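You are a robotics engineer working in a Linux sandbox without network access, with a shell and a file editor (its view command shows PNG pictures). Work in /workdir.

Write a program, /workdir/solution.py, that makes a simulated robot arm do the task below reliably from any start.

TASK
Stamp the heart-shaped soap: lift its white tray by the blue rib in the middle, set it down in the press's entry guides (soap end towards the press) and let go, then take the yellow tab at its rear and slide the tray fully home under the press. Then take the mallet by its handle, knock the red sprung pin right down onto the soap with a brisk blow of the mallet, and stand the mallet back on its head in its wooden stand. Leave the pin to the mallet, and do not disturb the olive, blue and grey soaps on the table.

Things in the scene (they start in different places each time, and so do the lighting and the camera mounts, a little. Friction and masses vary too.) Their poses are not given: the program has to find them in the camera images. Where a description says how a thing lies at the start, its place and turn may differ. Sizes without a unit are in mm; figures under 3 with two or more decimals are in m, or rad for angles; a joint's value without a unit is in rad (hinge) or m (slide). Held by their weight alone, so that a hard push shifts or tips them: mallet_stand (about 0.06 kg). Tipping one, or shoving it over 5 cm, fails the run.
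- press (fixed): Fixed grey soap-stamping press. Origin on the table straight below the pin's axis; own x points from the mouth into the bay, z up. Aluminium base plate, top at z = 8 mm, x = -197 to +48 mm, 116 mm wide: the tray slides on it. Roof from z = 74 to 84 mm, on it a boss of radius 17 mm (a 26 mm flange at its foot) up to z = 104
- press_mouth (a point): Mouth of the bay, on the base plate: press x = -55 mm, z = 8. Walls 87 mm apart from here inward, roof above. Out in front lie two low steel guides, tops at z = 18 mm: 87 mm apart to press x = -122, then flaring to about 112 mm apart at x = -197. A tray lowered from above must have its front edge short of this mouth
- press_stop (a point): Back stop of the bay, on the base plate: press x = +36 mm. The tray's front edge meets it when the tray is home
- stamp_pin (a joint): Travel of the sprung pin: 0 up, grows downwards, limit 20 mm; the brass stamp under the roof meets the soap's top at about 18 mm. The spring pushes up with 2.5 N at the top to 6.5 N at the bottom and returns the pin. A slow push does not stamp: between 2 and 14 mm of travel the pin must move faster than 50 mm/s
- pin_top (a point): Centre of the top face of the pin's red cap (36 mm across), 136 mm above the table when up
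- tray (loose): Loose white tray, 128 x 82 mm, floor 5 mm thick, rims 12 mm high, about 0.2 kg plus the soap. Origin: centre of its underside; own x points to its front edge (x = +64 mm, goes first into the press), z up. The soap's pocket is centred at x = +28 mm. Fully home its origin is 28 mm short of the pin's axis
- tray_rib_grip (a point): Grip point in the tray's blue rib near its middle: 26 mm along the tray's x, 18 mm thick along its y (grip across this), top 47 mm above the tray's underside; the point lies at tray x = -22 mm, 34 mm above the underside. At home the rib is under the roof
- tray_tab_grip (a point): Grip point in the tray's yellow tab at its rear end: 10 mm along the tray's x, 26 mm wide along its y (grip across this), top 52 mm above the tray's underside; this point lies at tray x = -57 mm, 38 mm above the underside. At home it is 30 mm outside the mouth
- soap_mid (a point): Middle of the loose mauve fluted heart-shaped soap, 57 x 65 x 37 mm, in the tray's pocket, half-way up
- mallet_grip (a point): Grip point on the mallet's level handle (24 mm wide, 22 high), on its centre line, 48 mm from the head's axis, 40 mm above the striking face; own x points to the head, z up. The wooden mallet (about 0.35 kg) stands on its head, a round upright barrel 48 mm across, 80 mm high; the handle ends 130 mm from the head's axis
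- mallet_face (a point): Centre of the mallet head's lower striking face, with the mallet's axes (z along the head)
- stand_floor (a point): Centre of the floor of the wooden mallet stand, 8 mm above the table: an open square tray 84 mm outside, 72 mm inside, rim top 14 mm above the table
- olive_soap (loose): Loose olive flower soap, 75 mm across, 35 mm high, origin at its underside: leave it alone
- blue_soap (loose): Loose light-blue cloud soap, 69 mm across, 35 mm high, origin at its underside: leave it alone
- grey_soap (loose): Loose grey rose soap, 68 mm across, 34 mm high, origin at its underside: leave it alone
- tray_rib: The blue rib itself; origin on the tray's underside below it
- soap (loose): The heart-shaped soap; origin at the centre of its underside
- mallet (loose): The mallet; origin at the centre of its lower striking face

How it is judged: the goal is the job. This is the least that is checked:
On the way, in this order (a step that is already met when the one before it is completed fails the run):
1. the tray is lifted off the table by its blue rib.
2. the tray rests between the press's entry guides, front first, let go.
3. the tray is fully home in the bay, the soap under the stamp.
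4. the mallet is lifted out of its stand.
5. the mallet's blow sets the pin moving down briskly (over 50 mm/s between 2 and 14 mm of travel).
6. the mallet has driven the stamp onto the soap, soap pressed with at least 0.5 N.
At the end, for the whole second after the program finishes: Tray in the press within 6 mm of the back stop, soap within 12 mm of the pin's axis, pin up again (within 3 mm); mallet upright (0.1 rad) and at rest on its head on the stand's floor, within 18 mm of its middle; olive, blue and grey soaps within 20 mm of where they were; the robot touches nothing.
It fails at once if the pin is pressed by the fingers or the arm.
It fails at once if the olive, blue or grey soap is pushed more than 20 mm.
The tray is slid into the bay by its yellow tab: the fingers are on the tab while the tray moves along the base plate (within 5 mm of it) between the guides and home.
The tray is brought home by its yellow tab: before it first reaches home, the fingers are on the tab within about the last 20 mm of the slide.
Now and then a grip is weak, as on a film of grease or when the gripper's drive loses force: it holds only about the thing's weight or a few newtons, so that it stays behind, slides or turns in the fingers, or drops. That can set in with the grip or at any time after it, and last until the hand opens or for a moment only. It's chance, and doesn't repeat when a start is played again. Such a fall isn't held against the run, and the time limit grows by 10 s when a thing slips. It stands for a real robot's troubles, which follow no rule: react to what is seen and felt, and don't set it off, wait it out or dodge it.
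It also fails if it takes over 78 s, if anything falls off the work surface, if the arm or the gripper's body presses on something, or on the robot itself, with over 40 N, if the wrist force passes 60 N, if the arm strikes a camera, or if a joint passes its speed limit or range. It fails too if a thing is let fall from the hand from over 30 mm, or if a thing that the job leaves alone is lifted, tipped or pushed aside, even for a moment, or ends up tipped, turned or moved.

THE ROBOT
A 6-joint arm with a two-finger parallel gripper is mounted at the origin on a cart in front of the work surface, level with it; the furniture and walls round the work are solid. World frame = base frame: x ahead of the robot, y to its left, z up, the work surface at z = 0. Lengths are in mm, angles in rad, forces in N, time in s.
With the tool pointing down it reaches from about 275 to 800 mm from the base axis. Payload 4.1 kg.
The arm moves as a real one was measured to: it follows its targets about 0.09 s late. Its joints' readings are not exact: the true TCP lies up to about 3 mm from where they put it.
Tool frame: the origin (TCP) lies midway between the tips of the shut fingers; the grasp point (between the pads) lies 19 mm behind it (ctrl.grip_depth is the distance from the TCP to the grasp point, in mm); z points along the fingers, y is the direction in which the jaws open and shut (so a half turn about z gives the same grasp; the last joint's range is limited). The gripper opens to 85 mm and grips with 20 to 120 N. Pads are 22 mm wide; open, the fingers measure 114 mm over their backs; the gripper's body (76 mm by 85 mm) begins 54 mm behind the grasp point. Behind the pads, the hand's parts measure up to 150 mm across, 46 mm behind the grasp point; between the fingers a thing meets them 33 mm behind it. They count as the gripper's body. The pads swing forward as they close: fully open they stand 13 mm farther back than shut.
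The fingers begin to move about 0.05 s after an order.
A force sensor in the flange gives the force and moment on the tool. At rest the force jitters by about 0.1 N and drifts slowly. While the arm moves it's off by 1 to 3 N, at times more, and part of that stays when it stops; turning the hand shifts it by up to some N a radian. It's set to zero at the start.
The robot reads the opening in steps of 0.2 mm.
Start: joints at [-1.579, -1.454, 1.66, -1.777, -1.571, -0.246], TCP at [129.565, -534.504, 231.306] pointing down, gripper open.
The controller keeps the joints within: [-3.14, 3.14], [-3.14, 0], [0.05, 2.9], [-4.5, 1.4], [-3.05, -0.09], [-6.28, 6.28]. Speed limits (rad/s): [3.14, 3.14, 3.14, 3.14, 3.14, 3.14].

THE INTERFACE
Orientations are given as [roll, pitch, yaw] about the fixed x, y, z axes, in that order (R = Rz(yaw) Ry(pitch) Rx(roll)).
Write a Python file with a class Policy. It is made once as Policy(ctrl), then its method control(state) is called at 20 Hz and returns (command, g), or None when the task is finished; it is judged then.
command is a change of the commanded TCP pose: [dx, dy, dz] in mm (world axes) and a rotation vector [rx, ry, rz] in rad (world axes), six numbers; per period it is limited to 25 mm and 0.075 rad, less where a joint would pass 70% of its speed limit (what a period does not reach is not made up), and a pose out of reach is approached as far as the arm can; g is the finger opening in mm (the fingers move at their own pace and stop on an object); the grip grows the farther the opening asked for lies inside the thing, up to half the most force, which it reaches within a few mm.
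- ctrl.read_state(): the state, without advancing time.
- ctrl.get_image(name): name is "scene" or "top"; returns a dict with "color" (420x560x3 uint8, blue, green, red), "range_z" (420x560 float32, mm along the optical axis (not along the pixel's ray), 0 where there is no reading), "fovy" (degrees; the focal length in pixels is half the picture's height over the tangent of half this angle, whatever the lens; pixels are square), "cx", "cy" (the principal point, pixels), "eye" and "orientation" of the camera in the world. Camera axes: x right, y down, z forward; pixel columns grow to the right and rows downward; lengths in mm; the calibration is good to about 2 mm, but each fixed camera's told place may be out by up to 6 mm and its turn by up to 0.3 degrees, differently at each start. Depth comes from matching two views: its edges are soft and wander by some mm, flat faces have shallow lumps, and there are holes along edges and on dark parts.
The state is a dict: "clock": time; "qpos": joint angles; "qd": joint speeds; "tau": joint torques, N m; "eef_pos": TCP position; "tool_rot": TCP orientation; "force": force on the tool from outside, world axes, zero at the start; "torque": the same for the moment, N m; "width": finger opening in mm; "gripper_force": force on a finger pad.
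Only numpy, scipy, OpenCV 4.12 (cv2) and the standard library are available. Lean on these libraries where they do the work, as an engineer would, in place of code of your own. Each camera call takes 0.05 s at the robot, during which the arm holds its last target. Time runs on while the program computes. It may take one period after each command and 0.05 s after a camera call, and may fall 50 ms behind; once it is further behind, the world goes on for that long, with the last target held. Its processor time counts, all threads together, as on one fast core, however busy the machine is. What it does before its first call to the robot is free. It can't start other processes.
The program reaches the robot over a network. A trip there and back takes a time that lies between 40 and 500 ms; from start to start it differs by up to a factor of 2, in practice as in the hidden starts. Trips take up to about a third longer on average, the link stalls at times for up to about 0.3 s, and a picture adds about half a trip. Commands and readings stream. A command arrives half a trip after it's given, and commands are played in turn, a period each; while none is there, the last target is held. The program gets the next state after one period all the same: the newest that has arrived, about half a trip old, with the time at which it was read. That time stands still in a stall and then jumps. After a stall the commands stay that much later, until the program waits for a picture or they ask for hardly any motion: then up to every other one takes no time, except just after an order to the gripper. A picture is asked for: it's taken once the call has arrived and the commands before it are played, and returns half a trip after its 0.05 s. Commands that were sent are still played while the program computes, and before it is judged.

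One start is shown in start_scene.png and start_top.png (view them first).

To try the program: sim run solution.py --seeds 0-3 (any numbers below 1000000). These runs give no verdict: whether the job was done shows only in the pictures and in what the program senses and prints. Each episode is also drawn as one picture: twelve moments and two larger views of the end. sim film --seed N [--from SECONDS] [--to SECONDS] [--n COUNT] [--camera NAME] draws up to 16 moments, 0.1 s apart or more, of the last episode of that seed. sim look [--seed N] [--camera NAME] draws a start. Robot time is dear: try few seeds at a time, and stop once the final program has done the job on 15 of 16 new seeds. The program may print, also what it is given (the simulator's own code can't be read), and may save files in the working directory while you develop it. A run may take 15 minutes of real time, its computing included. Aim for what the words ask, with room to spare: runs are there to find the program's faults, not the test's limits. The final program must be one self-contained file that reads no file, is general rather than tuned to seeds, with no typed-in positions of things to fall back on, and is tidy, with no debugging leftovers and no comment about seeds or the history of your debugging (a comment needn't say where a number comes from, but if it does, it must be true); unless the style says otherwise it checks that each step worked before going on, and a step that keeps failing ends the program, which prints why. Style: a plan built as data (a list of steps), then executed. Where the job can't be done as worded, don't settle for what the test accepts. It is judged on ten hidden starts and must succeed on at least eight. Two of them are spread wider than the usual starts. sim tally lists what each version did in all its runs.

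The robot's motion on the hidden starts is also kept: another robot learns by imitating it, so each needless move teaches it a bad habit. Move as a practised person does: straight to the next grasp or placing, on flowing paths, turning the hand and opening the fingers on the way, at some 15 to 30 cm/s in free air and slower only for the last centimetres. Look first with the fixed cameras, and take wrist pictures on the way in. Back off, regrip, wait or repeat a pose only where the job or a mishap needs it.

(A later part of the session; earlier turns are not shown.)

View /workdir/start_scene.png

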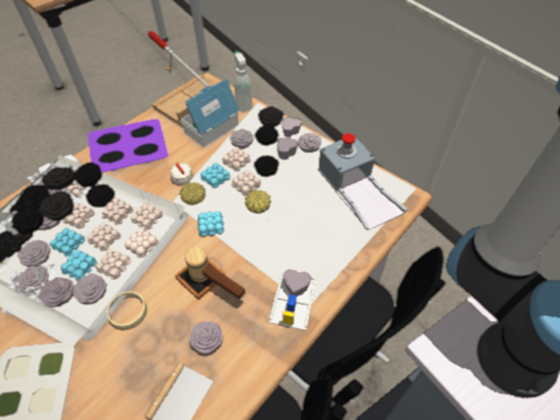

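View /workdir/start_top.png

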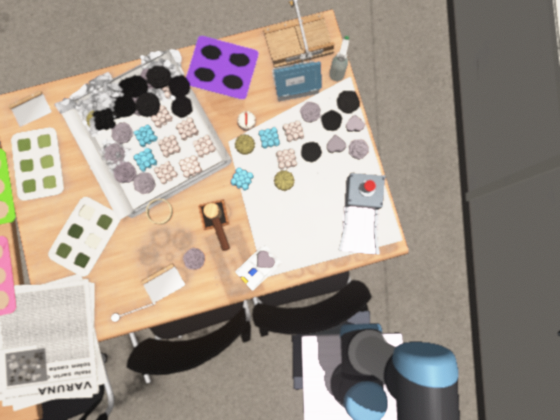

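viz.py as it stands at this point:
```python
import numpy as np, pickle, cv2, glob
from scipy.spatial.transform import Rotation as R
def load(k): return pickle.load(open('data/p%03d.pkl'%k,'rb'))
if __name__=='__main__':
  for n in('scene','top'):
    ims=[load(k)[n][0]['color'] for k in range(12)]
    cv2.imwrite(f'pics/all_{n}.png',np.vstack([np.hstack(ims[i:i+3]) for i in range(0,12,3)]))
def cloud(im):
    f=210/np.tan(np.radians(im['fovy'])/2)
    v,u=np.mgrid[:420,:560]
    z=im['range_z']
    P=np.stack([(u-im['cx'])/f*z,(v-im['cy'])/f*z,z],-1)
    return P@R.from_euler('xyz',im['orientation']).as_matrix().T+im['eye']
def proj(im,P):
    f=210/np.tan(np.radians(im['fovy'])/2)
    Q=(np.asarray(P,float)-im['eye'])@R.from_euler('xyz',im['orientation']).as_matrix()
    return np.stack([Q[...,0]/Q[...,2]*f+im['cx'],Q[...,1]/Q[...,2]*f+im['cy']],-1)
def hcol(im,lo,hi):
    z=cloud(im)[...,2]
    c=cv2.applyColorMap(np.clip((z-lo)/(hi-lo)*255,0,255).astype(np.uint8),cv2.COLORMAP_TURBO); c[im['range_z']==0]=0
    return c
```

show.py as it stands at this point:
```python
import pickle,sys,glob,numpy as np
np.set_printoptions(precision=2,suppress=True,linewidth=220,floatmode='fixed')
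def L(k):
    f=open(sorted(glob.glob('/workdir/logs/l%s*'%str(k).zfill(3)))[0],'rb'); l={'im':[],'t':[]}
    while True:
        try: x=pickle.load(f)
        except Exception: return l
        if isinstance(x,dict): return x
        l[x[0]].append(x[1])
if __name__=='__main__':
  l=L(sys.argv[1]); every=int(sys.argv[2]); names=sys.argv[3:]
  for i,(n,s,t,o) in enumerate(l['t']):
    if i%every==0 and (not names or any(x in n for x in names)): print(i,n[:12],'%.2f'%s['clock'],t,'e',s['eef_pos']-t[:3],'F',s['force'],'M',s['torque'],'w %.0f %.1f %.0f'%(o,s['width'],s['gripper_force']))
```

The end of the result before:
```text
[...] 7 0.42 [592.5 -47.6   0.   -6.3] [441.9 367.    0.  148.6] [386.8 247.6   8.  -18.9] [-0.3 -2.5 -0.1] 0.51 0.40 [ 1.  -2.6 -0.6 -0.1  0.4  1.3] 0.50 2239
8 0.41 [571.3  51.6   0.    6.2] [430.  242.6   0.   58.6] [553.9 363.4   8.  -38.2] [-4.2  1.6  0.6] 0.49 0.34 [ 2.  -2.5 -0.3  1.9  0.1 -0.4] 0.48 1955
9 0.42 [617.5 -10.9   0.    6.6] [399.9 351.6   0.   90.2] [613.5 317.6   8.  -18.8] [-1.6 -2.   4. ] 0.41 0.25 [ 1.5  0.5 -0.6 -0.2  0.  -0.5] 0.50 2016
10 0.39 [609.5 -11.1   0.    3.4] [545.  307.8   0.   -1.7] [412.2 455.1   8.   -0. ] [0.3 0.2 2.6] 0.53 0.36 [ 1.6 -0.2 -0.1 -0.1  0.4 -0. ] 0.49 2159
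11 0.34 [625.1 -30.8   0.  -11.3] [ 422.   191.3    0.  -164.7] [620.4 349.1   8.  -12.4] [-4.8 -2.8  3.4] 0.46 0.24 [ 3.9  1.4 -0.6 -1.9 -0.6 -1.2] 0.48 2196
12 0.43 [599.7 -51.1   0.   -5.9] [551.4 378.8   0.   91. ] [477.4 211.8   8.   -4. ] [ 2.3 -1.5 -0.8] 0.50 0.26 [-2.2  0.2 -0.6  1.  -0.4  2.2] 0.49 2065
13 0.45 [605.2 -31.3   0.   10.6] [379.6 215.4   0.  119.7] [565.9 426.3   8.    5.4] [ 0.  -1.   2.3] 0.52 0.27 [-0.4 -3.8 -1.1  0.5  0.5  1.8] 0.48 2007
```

```bash
cd /workdir; cat > off2.py <<'E'
import time,numpy as np, solution as S
from viz import load
np.set_printoptions(precision=1,suppress=True,linewidth=220)
sc=[]; oc=S.climb
def cl(*a):
    r=oc(*a); sc.append(r[1]); return r
S.climb=cl
for k in range(14):
  for j in(0,1):
    im=load(k)['scene'][j]; v=S.View(S.Camera(im),im)
    of=S.fit_edges; g=[]
    S.fit_edges=lambda *a:(g.append(a[2]),of(*a))[1]
    P=S.find_press(v); S.fit_edges=of; s0=sc[-1]
    out=[]
    for a in np.arange(-4,4.1,1):
        p=of(v,S.PRESS,of(v,S.PRESS,P+S.pose_of(yaw=a/57.3),2,.01),1,0); out.append('%.1f/%.2f'%(p[3]*57.3,sc[-1]))
    print(k,(g[0]-P)[:2],'%.1f %.2f %.2f'%(g[0][3]*57.3,P[3]*57.3,s0),' '.join(out))
E
OMP_NUM_THREADS=1 python3 off2.py
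```

```text
0 [-2.6 -0.3] 12.5 10.48 6.95 10.5/6.95 10.5/6.95 10.5/6.95 10.5/6.95 10.5/6.95 10.5/6.95 10.5/6.95 10.5/6.95 10.6/6.95
0 [-3.6 -0.8] 10.2 10.52 6.95 10.5/6.95 10.5/6.95 10.5/6.95 10.4/6.95 10.5/6.95 10.5/6.95 10.4/6.95 10.5/6.95 10.5/6.95
1 [-3.6  2.4] -8.1 -11.22 6.06 -12.2/6.06 -12.2/6.06 -12.3/6.06 -12.3/6.06 -12.2/6.06 -12.2/6.06 -12.2/6.06 -12.2/6.06 -12.2/6.06
1 [-3.7  1.8] -10.4 -11.17 6.07 -12.3/6.06 -12.2/6.06 -12.2/6.06 -12.2/6.06 -12.2/6.06 -12.2/6.06 -12.2/6.06 -11.2/6.07 -12.1/6.06
2 [-5.7  1.1] -3.5 -6.25 6.83 -6.3/6.84 -6.2/6.84 -6.4/6.83 -6.4/6.83 -6.4/6.83 -6.3/6.83 -6.4/6.83 -6.3/6.83 -6.3/6.84
2 [-4.6  1.9] -3.5 -6.30 6.83 -6.3/6.83 -6.2/6.83 -6.3/6.83 -6.3/6.83 -6.4/6.83 -6.3/6.83 -6.4/6.83 -6.3/6.83 -6.3/6.84
3 [-5.2  3.7] -8.1 -9.21 5.94 -9.2/5.94 -9.3/5.93 -9.2/5.94 -9.2/5.93 -9.2/5.94 -9.3/5.94 -9.2/5.93 -9.2/5.94 -9.3/5.93
3 [-5.9  3.7] -5.8 -9.16 5.93 -9.2/5.93 -9.2/5.93 -9.2/5.93 -9.2/5.93 -9.2/5.93 -9.2/5.93 -9.2/5.93 -9.2/5.93 -9.1/5.87
4 [-2.8 -0. ] -3.5 -4.59 7.66 -4.6/7.66 -4.6/7.66 -4.6/7.66 -4.6/7.66 -4.6/7.66 -4.6/7.66 -4.6/7.66 -4.6/7.66 -4.6/7.66
4 [-3.1 -0.4] -3.5 -4.57 7.66 -4.6/7.66 -4.6/7.66 -4.6/7.66 -4.6/7.66 -4.6/7.66 -4.6/7.66 -4.6/7.66 -4.6/7.66 -4.6/7.66
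5 [-3.8  0.4] -3.5 -6.10 6.78 -6.1/6.78 -7.7/6.51 -7.7/6.51 -7.7/6.51 -6.1/6.78 -6.1/6.78 -6.2/6.78 -6.2/6.78 -6.2/6.78
5 [-5.9  1.4] -3.5 -6.15 6.78 -6.1/6.78 -7.6/6.51 -7.7/6.51 -7.8/6.51 -6.2/6.78 -6.2/6.78 -6.1/6.78 -6.1/6.78 -6.3/6.78
6 [-5.7  2.9] 1.1 -2.64 6.51 -4.7/6.08 -4.6/6.08 -4.8/6.08 -2.6/6.51 -2.7/6.52 -2.7/6.51 -2.6/6.51 -2.7/6.52 -2.6/6.51
6 [-4.9  2.3] 1.1 -2.65 6.51 -4.7/6.08 -4.7/6.08 -4.7/6.08 -2.6/6.51 -2.6/6.51 -2.6/6.51 -2.6/6.51 -2.6/6.51 -2.6/6.51
7 [-3.2  2.9] -5.8 -6.27 6.91 -6.3/6.91 -6.3/6.91 -6.3/6.90 -6.3/6.91 -6.3/6.91 -6.3/6.91 -6.3/6.91 -6.3/6.91 -6.2/6.91
7 [-3.   1.7] -5.8 -6.25 6.91 -6.3/6.91 -6.3/6.91 -6.3/6.91 -6.3/6.91 -6.2/6.91 -6.3/6.91 -6.3/6.91 -6.3/6.91 -6.3/6.91
8 [-5.7  3.8] 10.2 6.21 7.59 6.3/7.59 4.1/6.99 6.2/7.57 6.2/7.59 6.2/7.59 6.3/7.59 6.2/7.59 6.3/7.59 6.2/7.59
8 [-3.7  3. ] 7.9 6.23 7.59 6.2/7.59 4.2/6.99 6.2/7.57 6.2/7.59 6.2/7.59 6.2/7.59 6.2/7.59 6.2/7.59 6.2/7.59
9 [-4.6  4.2] 7.9 6.57 6.63 6.5/6.63 6.6/6.62 4.3/6.14 6.6/6.63 6.6/6.63 6.6/6.63 6.6/6.63 6.5/6.62 6.3/6.62
9 [-4.3  2. ] 7.9 6.57 6.63 6.5/6.63 6.4/6.62 4.2/6.13 6.4/6.62 6.5/6.63 6.5/6.63 6.6/6.63 6.5/6.63 6.5/6.63
10 [-4.2  2.1] 5.6 3.39 6.48 3.4/6.48 3.4/6.48 3.4/6.48 3.4/6.48 3.4/6.48 3.4/6.48 3.4/6.48 3.4/6.48 3.3/6.48
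10 [-5.   2.3] 5.6 3.43 6.48 3.3/6.48 3.4/6.48 3.4/6.48 3.3/6.48 3.4/6.48 3.4/6.48 3.4/6.48 3.4/6.48 3.4/6.48
11 [-5.6  4.3] -5.8 -11.28 4.87 -11.3/4.87 -11.5/4.87 -11.3/4.87 -11.3/4.87 -11.3/4.87 -11.3/4.87 -11.1/4.84 -11.0/4.85 -11.1/4.84
11 [-6.8  3.7] -8.1 -11.20 4.87 -11.1/4.84 -11.4/4.87 -11.3/4.87 -11.1/4.84 -11.3/4.87 -11.1/4.84 -11.2/4.84 -11.3/4.87 -11.1/4.84
12 [-6.1  0.9] -5.8 -5.87 6.98 -5.9/6.98 -5.9/6.98 -7.6/6.58 -5.9/6.98 -5.9/6.98 -5.9/6.98 -6.0/6.97 -5.9/6.98 -5.9/6.98
12 [-4.9  1.9] -3.5 -5.90 6.98 -5.9/6.98 -5.9/6.98 -7.5/6.58 -5.9/6.98 -5.9/6.98 -5.9/6.98 -5.9/6.98 -5.9/6.98 -5.9/6.98
13 [-5.4  2.2] 14.8 10.58 6.80 10.6/6.80 8.1/6.24 8.1/6.24 10.6/6.80 10.6/6.80 10.5/6.80 10.5/6.80 10.5/6.80 10.6/6.80
13 [-5.9  1.5] 12.5 10.61 6.80 10.6/6.80 8.1/6.24 8.1/6.24 10.5/6.80 10.6/6.80 10.5/6.80 10.6/6.81 10.6/6.80 10.6/6.81
```

```bash
cd /workdir; cat > ov.py <<'E'
import numpy as np, cv2, solution as S
def overlay(v,shape,pose,Z=5,half=60,dots=True):
    pts,_=shape.visible_edges(S.to_local(pose,v.camera.eye))[:2]; uv=v.camera.project(S.to_world(pose,pts))[0]; c=(uv.min(0)+uv.max(0))/2
    M=np.array([[Z,0,Z*(half-c[0])],[0,Z,Z*(half-c[1])]])
    im=cv2.warpAffine(v.image['color'],M,(2*half*Z,2*half*Z),flags=cv2.INTER_CUBIC)
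    if dots:
      for p in uv@M[:,:2].T+M[:,2]: cv2.circle(im,tuple(np.round(p).astype(int)),1,(0,200,0),-1)
    return im
E
cat > off3.py <<'E'
from ov import *
from viz import load
r=[]
for k in(1,11):
    im=load(k)['scene'][0]; v=S.View(S.Camera(im),im); P=S.find_press(v)
    r.append(np.hstack([overlay(v,S.PRESS,P,8,55,d) for d in(0,1)]))
cv2.imwrite('pics/a.png',np.vstack(r))
E
python3 off3.py
```

View /workdir/pics/a.png

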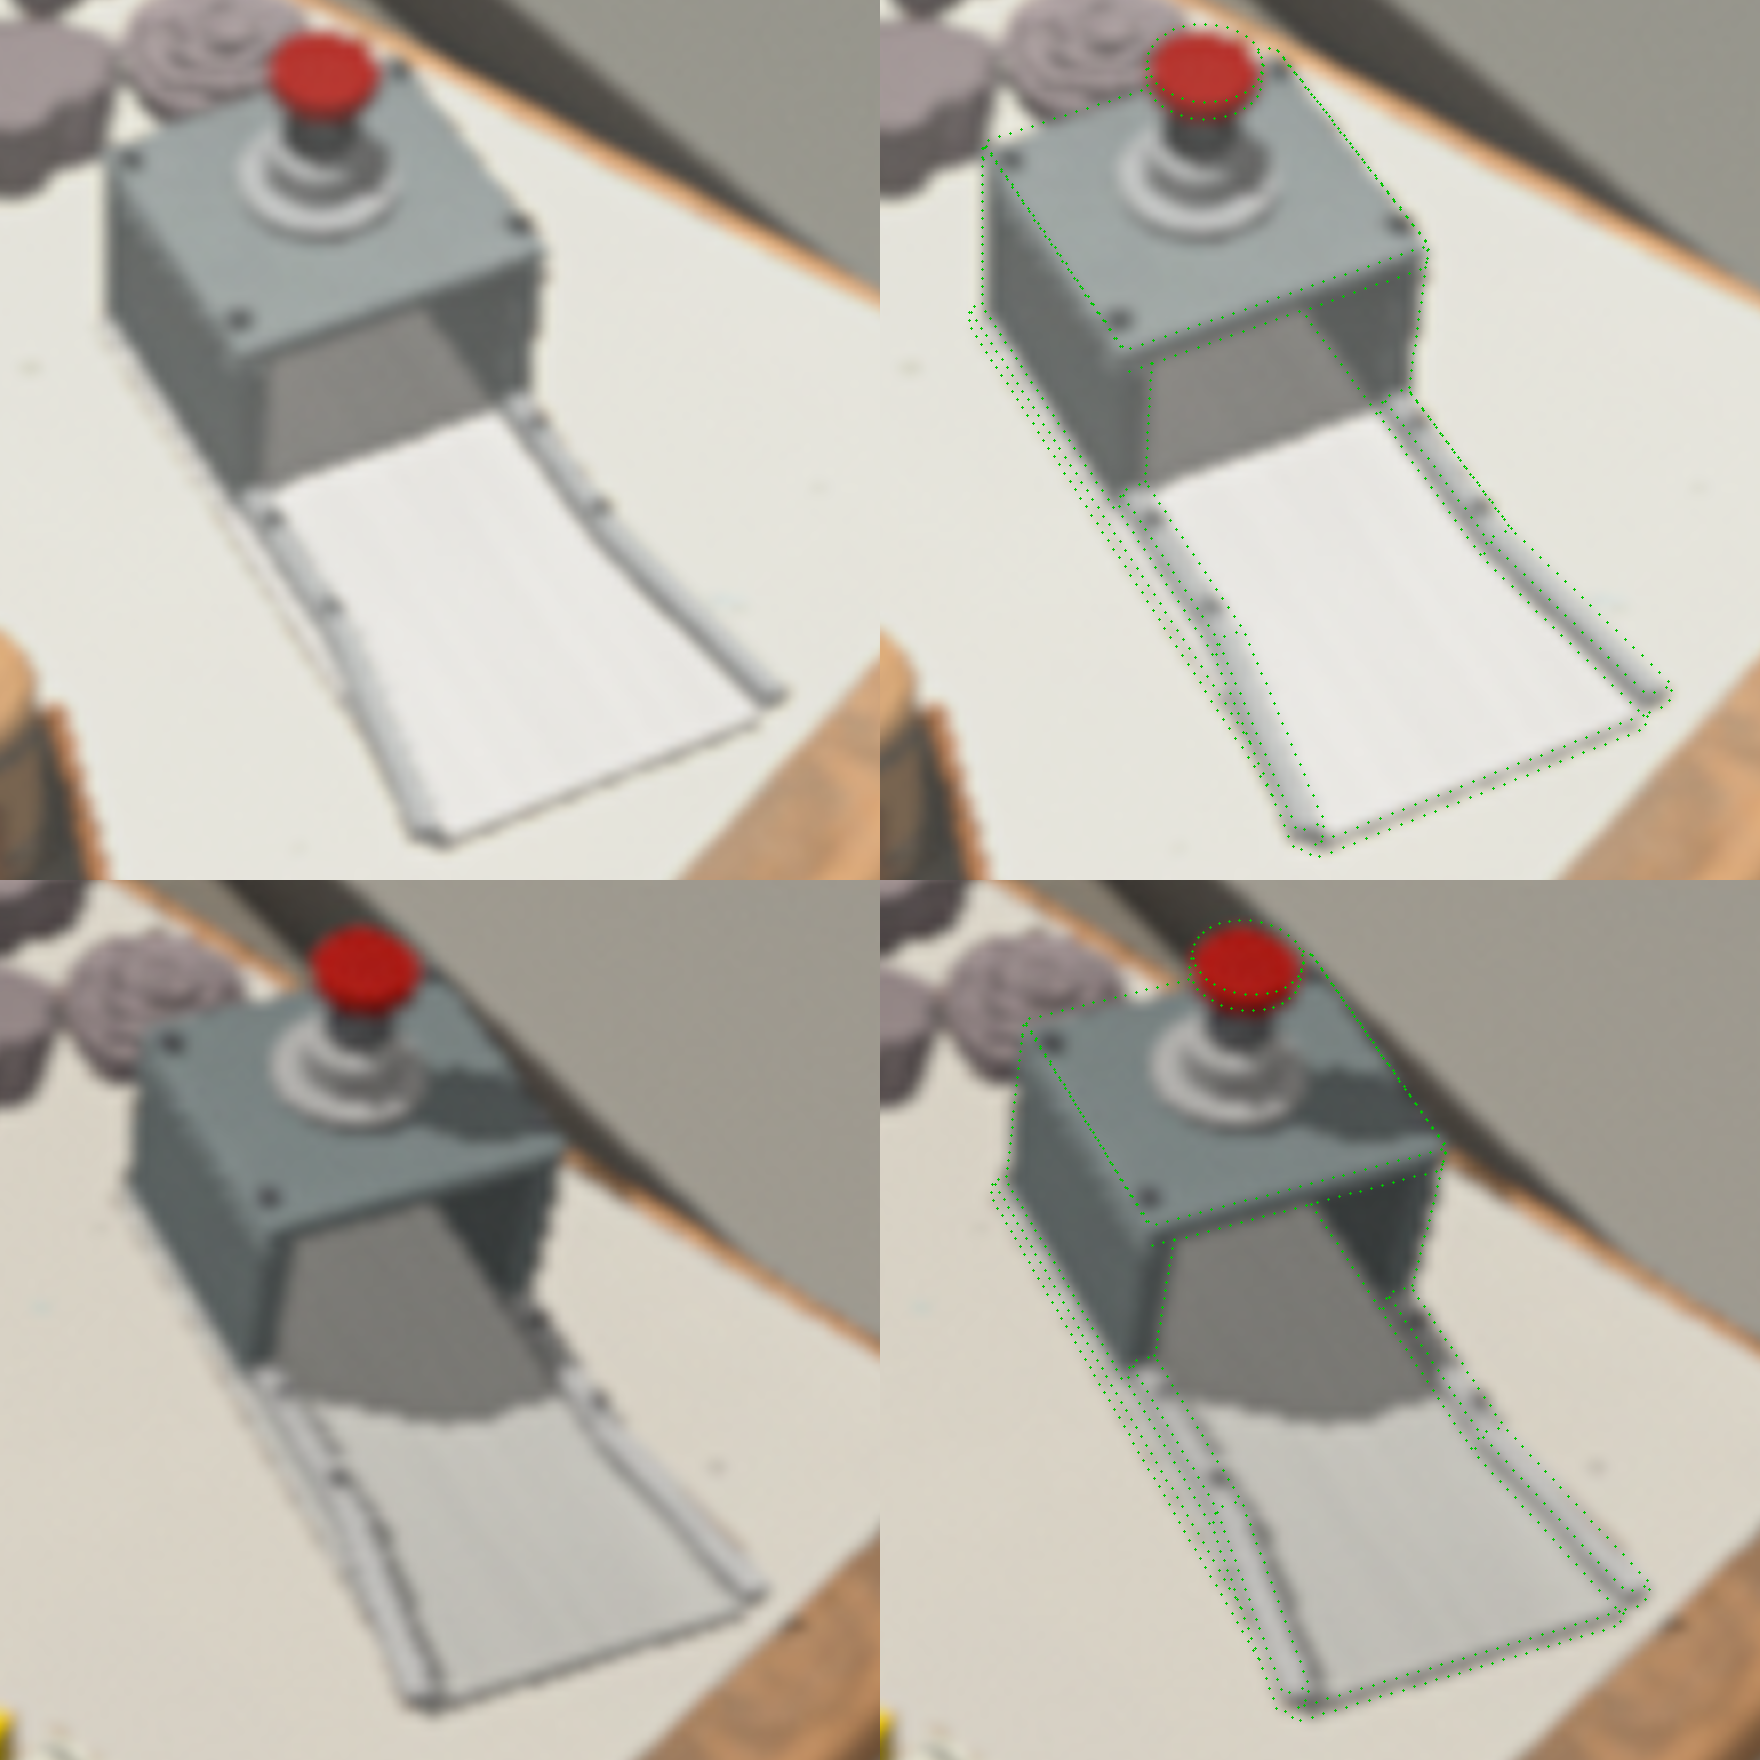

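```bash
cd /workdir; cat > off4.py <<'E'
from ov import *
from viz import load
from show import L
from scipy import optimize
np.set_printoptions(precision=2,suppress=True,linewidth=220)
ims=[load(k)['scene'][0] for k in range(14)]
vs=[S.View(S.Camera(im),im) for im in ims]; Ps=[S.find_press(v) for v in vs]
SC=np.array([[x,s*y,z] for x,y,z in((-70,48.5,19),(-110,48.5,19),(-45,46,85),(37,46,85)) for s in(1,-1)],float)
def spots(v):
    g=np.log(v.image['color'].astype(np.float32).mean(2)+10)
    xx,yy,xy=[cv2.Sobel(cv2.GaussianBlur(g,(0,0),.7),-1,*d,scale=.25) for d in((2,0),(0,2),(1,1))]
    return (xx+yy)/2-np.sqrt(((xx-yy)/2)**2+xy**2)
for it in range(2):
  E=[]
  for v,P in zip(vs,Ps):
    sp=spots(v); e=[]
    for c in SC:
        g=np.array([[x,y,0] for x in np.arange(-4,4.1,.25) for y in np.arange(-4,4.1,.25)])
        r=S.sample(sp,v.camera.project(S.to_world(P,c+g))[0])[0]; w=np.maximum(r-.5*r.max(),0); e.append([*(w@g[:,:2]/(w.sum()+1e-9)),r.max()])
    E.append(e)
  E=np.array(E); print(np.median(E,0).T, E.std(0).T,sep='\n'); SC[:,:2]+=np.median(E,0)[:,:2]
print(SC.T)
for k,e in enumerate(E):
    m=e[:,2]>.01
    A=np.vstack([np.c_[np.ones(8),np.zeros(8),-SC[:,1]][m],np.c_[np.zeros(8),np.ones(8),SC[:,0]+99][m]]); b=np.r_[e[m,0],e[m,1]]
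    x=np.linalg.lstsq(A,b,rcond=None)[0]; print(k,m.sum(),x*[1,1,57.3],(A@x-b).std().round(2),e[:,2])
v=vs[11];c=v.camera.project(S.to_world(Ps[11],[-70,0,40]))[0].astype(int)
cv2.imwrite('pics/a.png',cv2.resize(np.clip(spots(v)[c[1]-50:c[1]+50,c[0]-50:c[0]+50]*3000,0,255).astype(np.uint8),None,fx=6,fy=6))
E
python3 off4.py
```

View /workdir/pics/a.png

```text
[[-0.64 -0.99 -0.36 -0.68  1.95  1.15 -0.70  0.00]
 [ 0.80  2.27  1.22  1.44  2.41 -2.64  2.42  0.00]
 [ 0.05  0.06  0.06  0.05  0.08  0.06  0.07  0.00]]
[[0.82 0.57 0.77 0.62 0.74 0.69 1.04 2.08]
 [1.81 0.98 1.28 1.19 0.33 1.31 0.43 2.30]
 [0.03 0.02 0.02 0.02 0.02 0.05 0.02 0.04]]
[[ 0.00 -0.10 -0.15 -0.19 -0.03  0.24 -0.00  0.00]
 [ 0.06  0.95  0.63  0.96 -0.00 -0.43  0.26  0.00]
 [ 0.06  0.06  0.06  0.05  0.08  0.08  0.08  0.00]]
[[0.73 0.59 0.76 0.52 0.77 0.50 1.27 2.08]
 [1.80 1.25 1.30 1.60 0.42 1.42 0.86 2.30]
 [0.03 0.02 0.02 0.02 0.02 0.05 0.02 0.04]]
[[ -70.64  -71.10 -110.51 -110.87  -43.08  -43.61   36.30   37.00]
 [  49.35  -45.28   50.35  -46.10   48.40  -49.07   48.68  -46.00]
 [  19.00   19.00   19.00   19.00   85.00   85.00   85.00   85.00]]
0 6 [ 0.98  0.56 -0.45] 0.49 [0.01 0.07 0.04 0.05 0.06 0.08 0.04 0.01]
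1 8 [-0.52 -0.31 -0.20] 0.94 [0.09 0.07 0.07 0.07 0.09 0.11 0.08 0.09]
2 8 [-0.35  0.20 -0.28] 0.79 [0.09 0.05 0.09 0.06 0.09 0.12 0.08 0.07]
3 7 [-0.08 -0.86  0.25] 0.73 [0.09 0.07 0.09 0.06 0.10 0.11 0.09 0.00]
4 8 [ 0.40  1.63 -0.95] 0.99 [0.09 0.02 0.06 0.05 0.08 0.13 0.08 0.11]
5 6 [-0.10  1.53 -0.58] 0.58 [ 0.10  0.04  0.06  0.05  0.06 -0.01  0.07 -0.01]
6 7 [ 0.66 -0.66  0.04] 1.2 [ 0.02  0.03  0.04  0.04  0.07  0.03  0.06 -0.00]
7 7 [ 0.07  0.81 -0.52] 0.87 [0.04 0.07 0.07 0.11 0.06 0.05 0.05 0.00]
8 8 [-0.54  0.44 -0.48] 1.14 [0.05 0.10 0.05 0.04 0.07 0.12 0.08 0.05]
9 7 [ 0.09  1.44 -0.44] 0.86 [ 0.06  0.05  0.04  0.04  0.06  0.04  0.06 -0.00]
10 6 [0.53 0.75 0.15] 0.99 [0.04 0.06 0.06 0.06 0.03 0.00 0.05 0.00]
11 7 [-0.81 -2.11  0.86] 1.12 [ 0.02  0.09  0.07  0.09  0.09 -0.01  0.09  0.02]
12 7 [-0.53  0.73 -0.50] 1.27 [0.07 0.07 0.06 0.05 0.08 0.09 0.09 0.00]
13 7 [-0.60 -0.05 -0.09] 0.86 [0.06 0.05 0.04 0.03 0.08 0.08 0.09 0.00]
```

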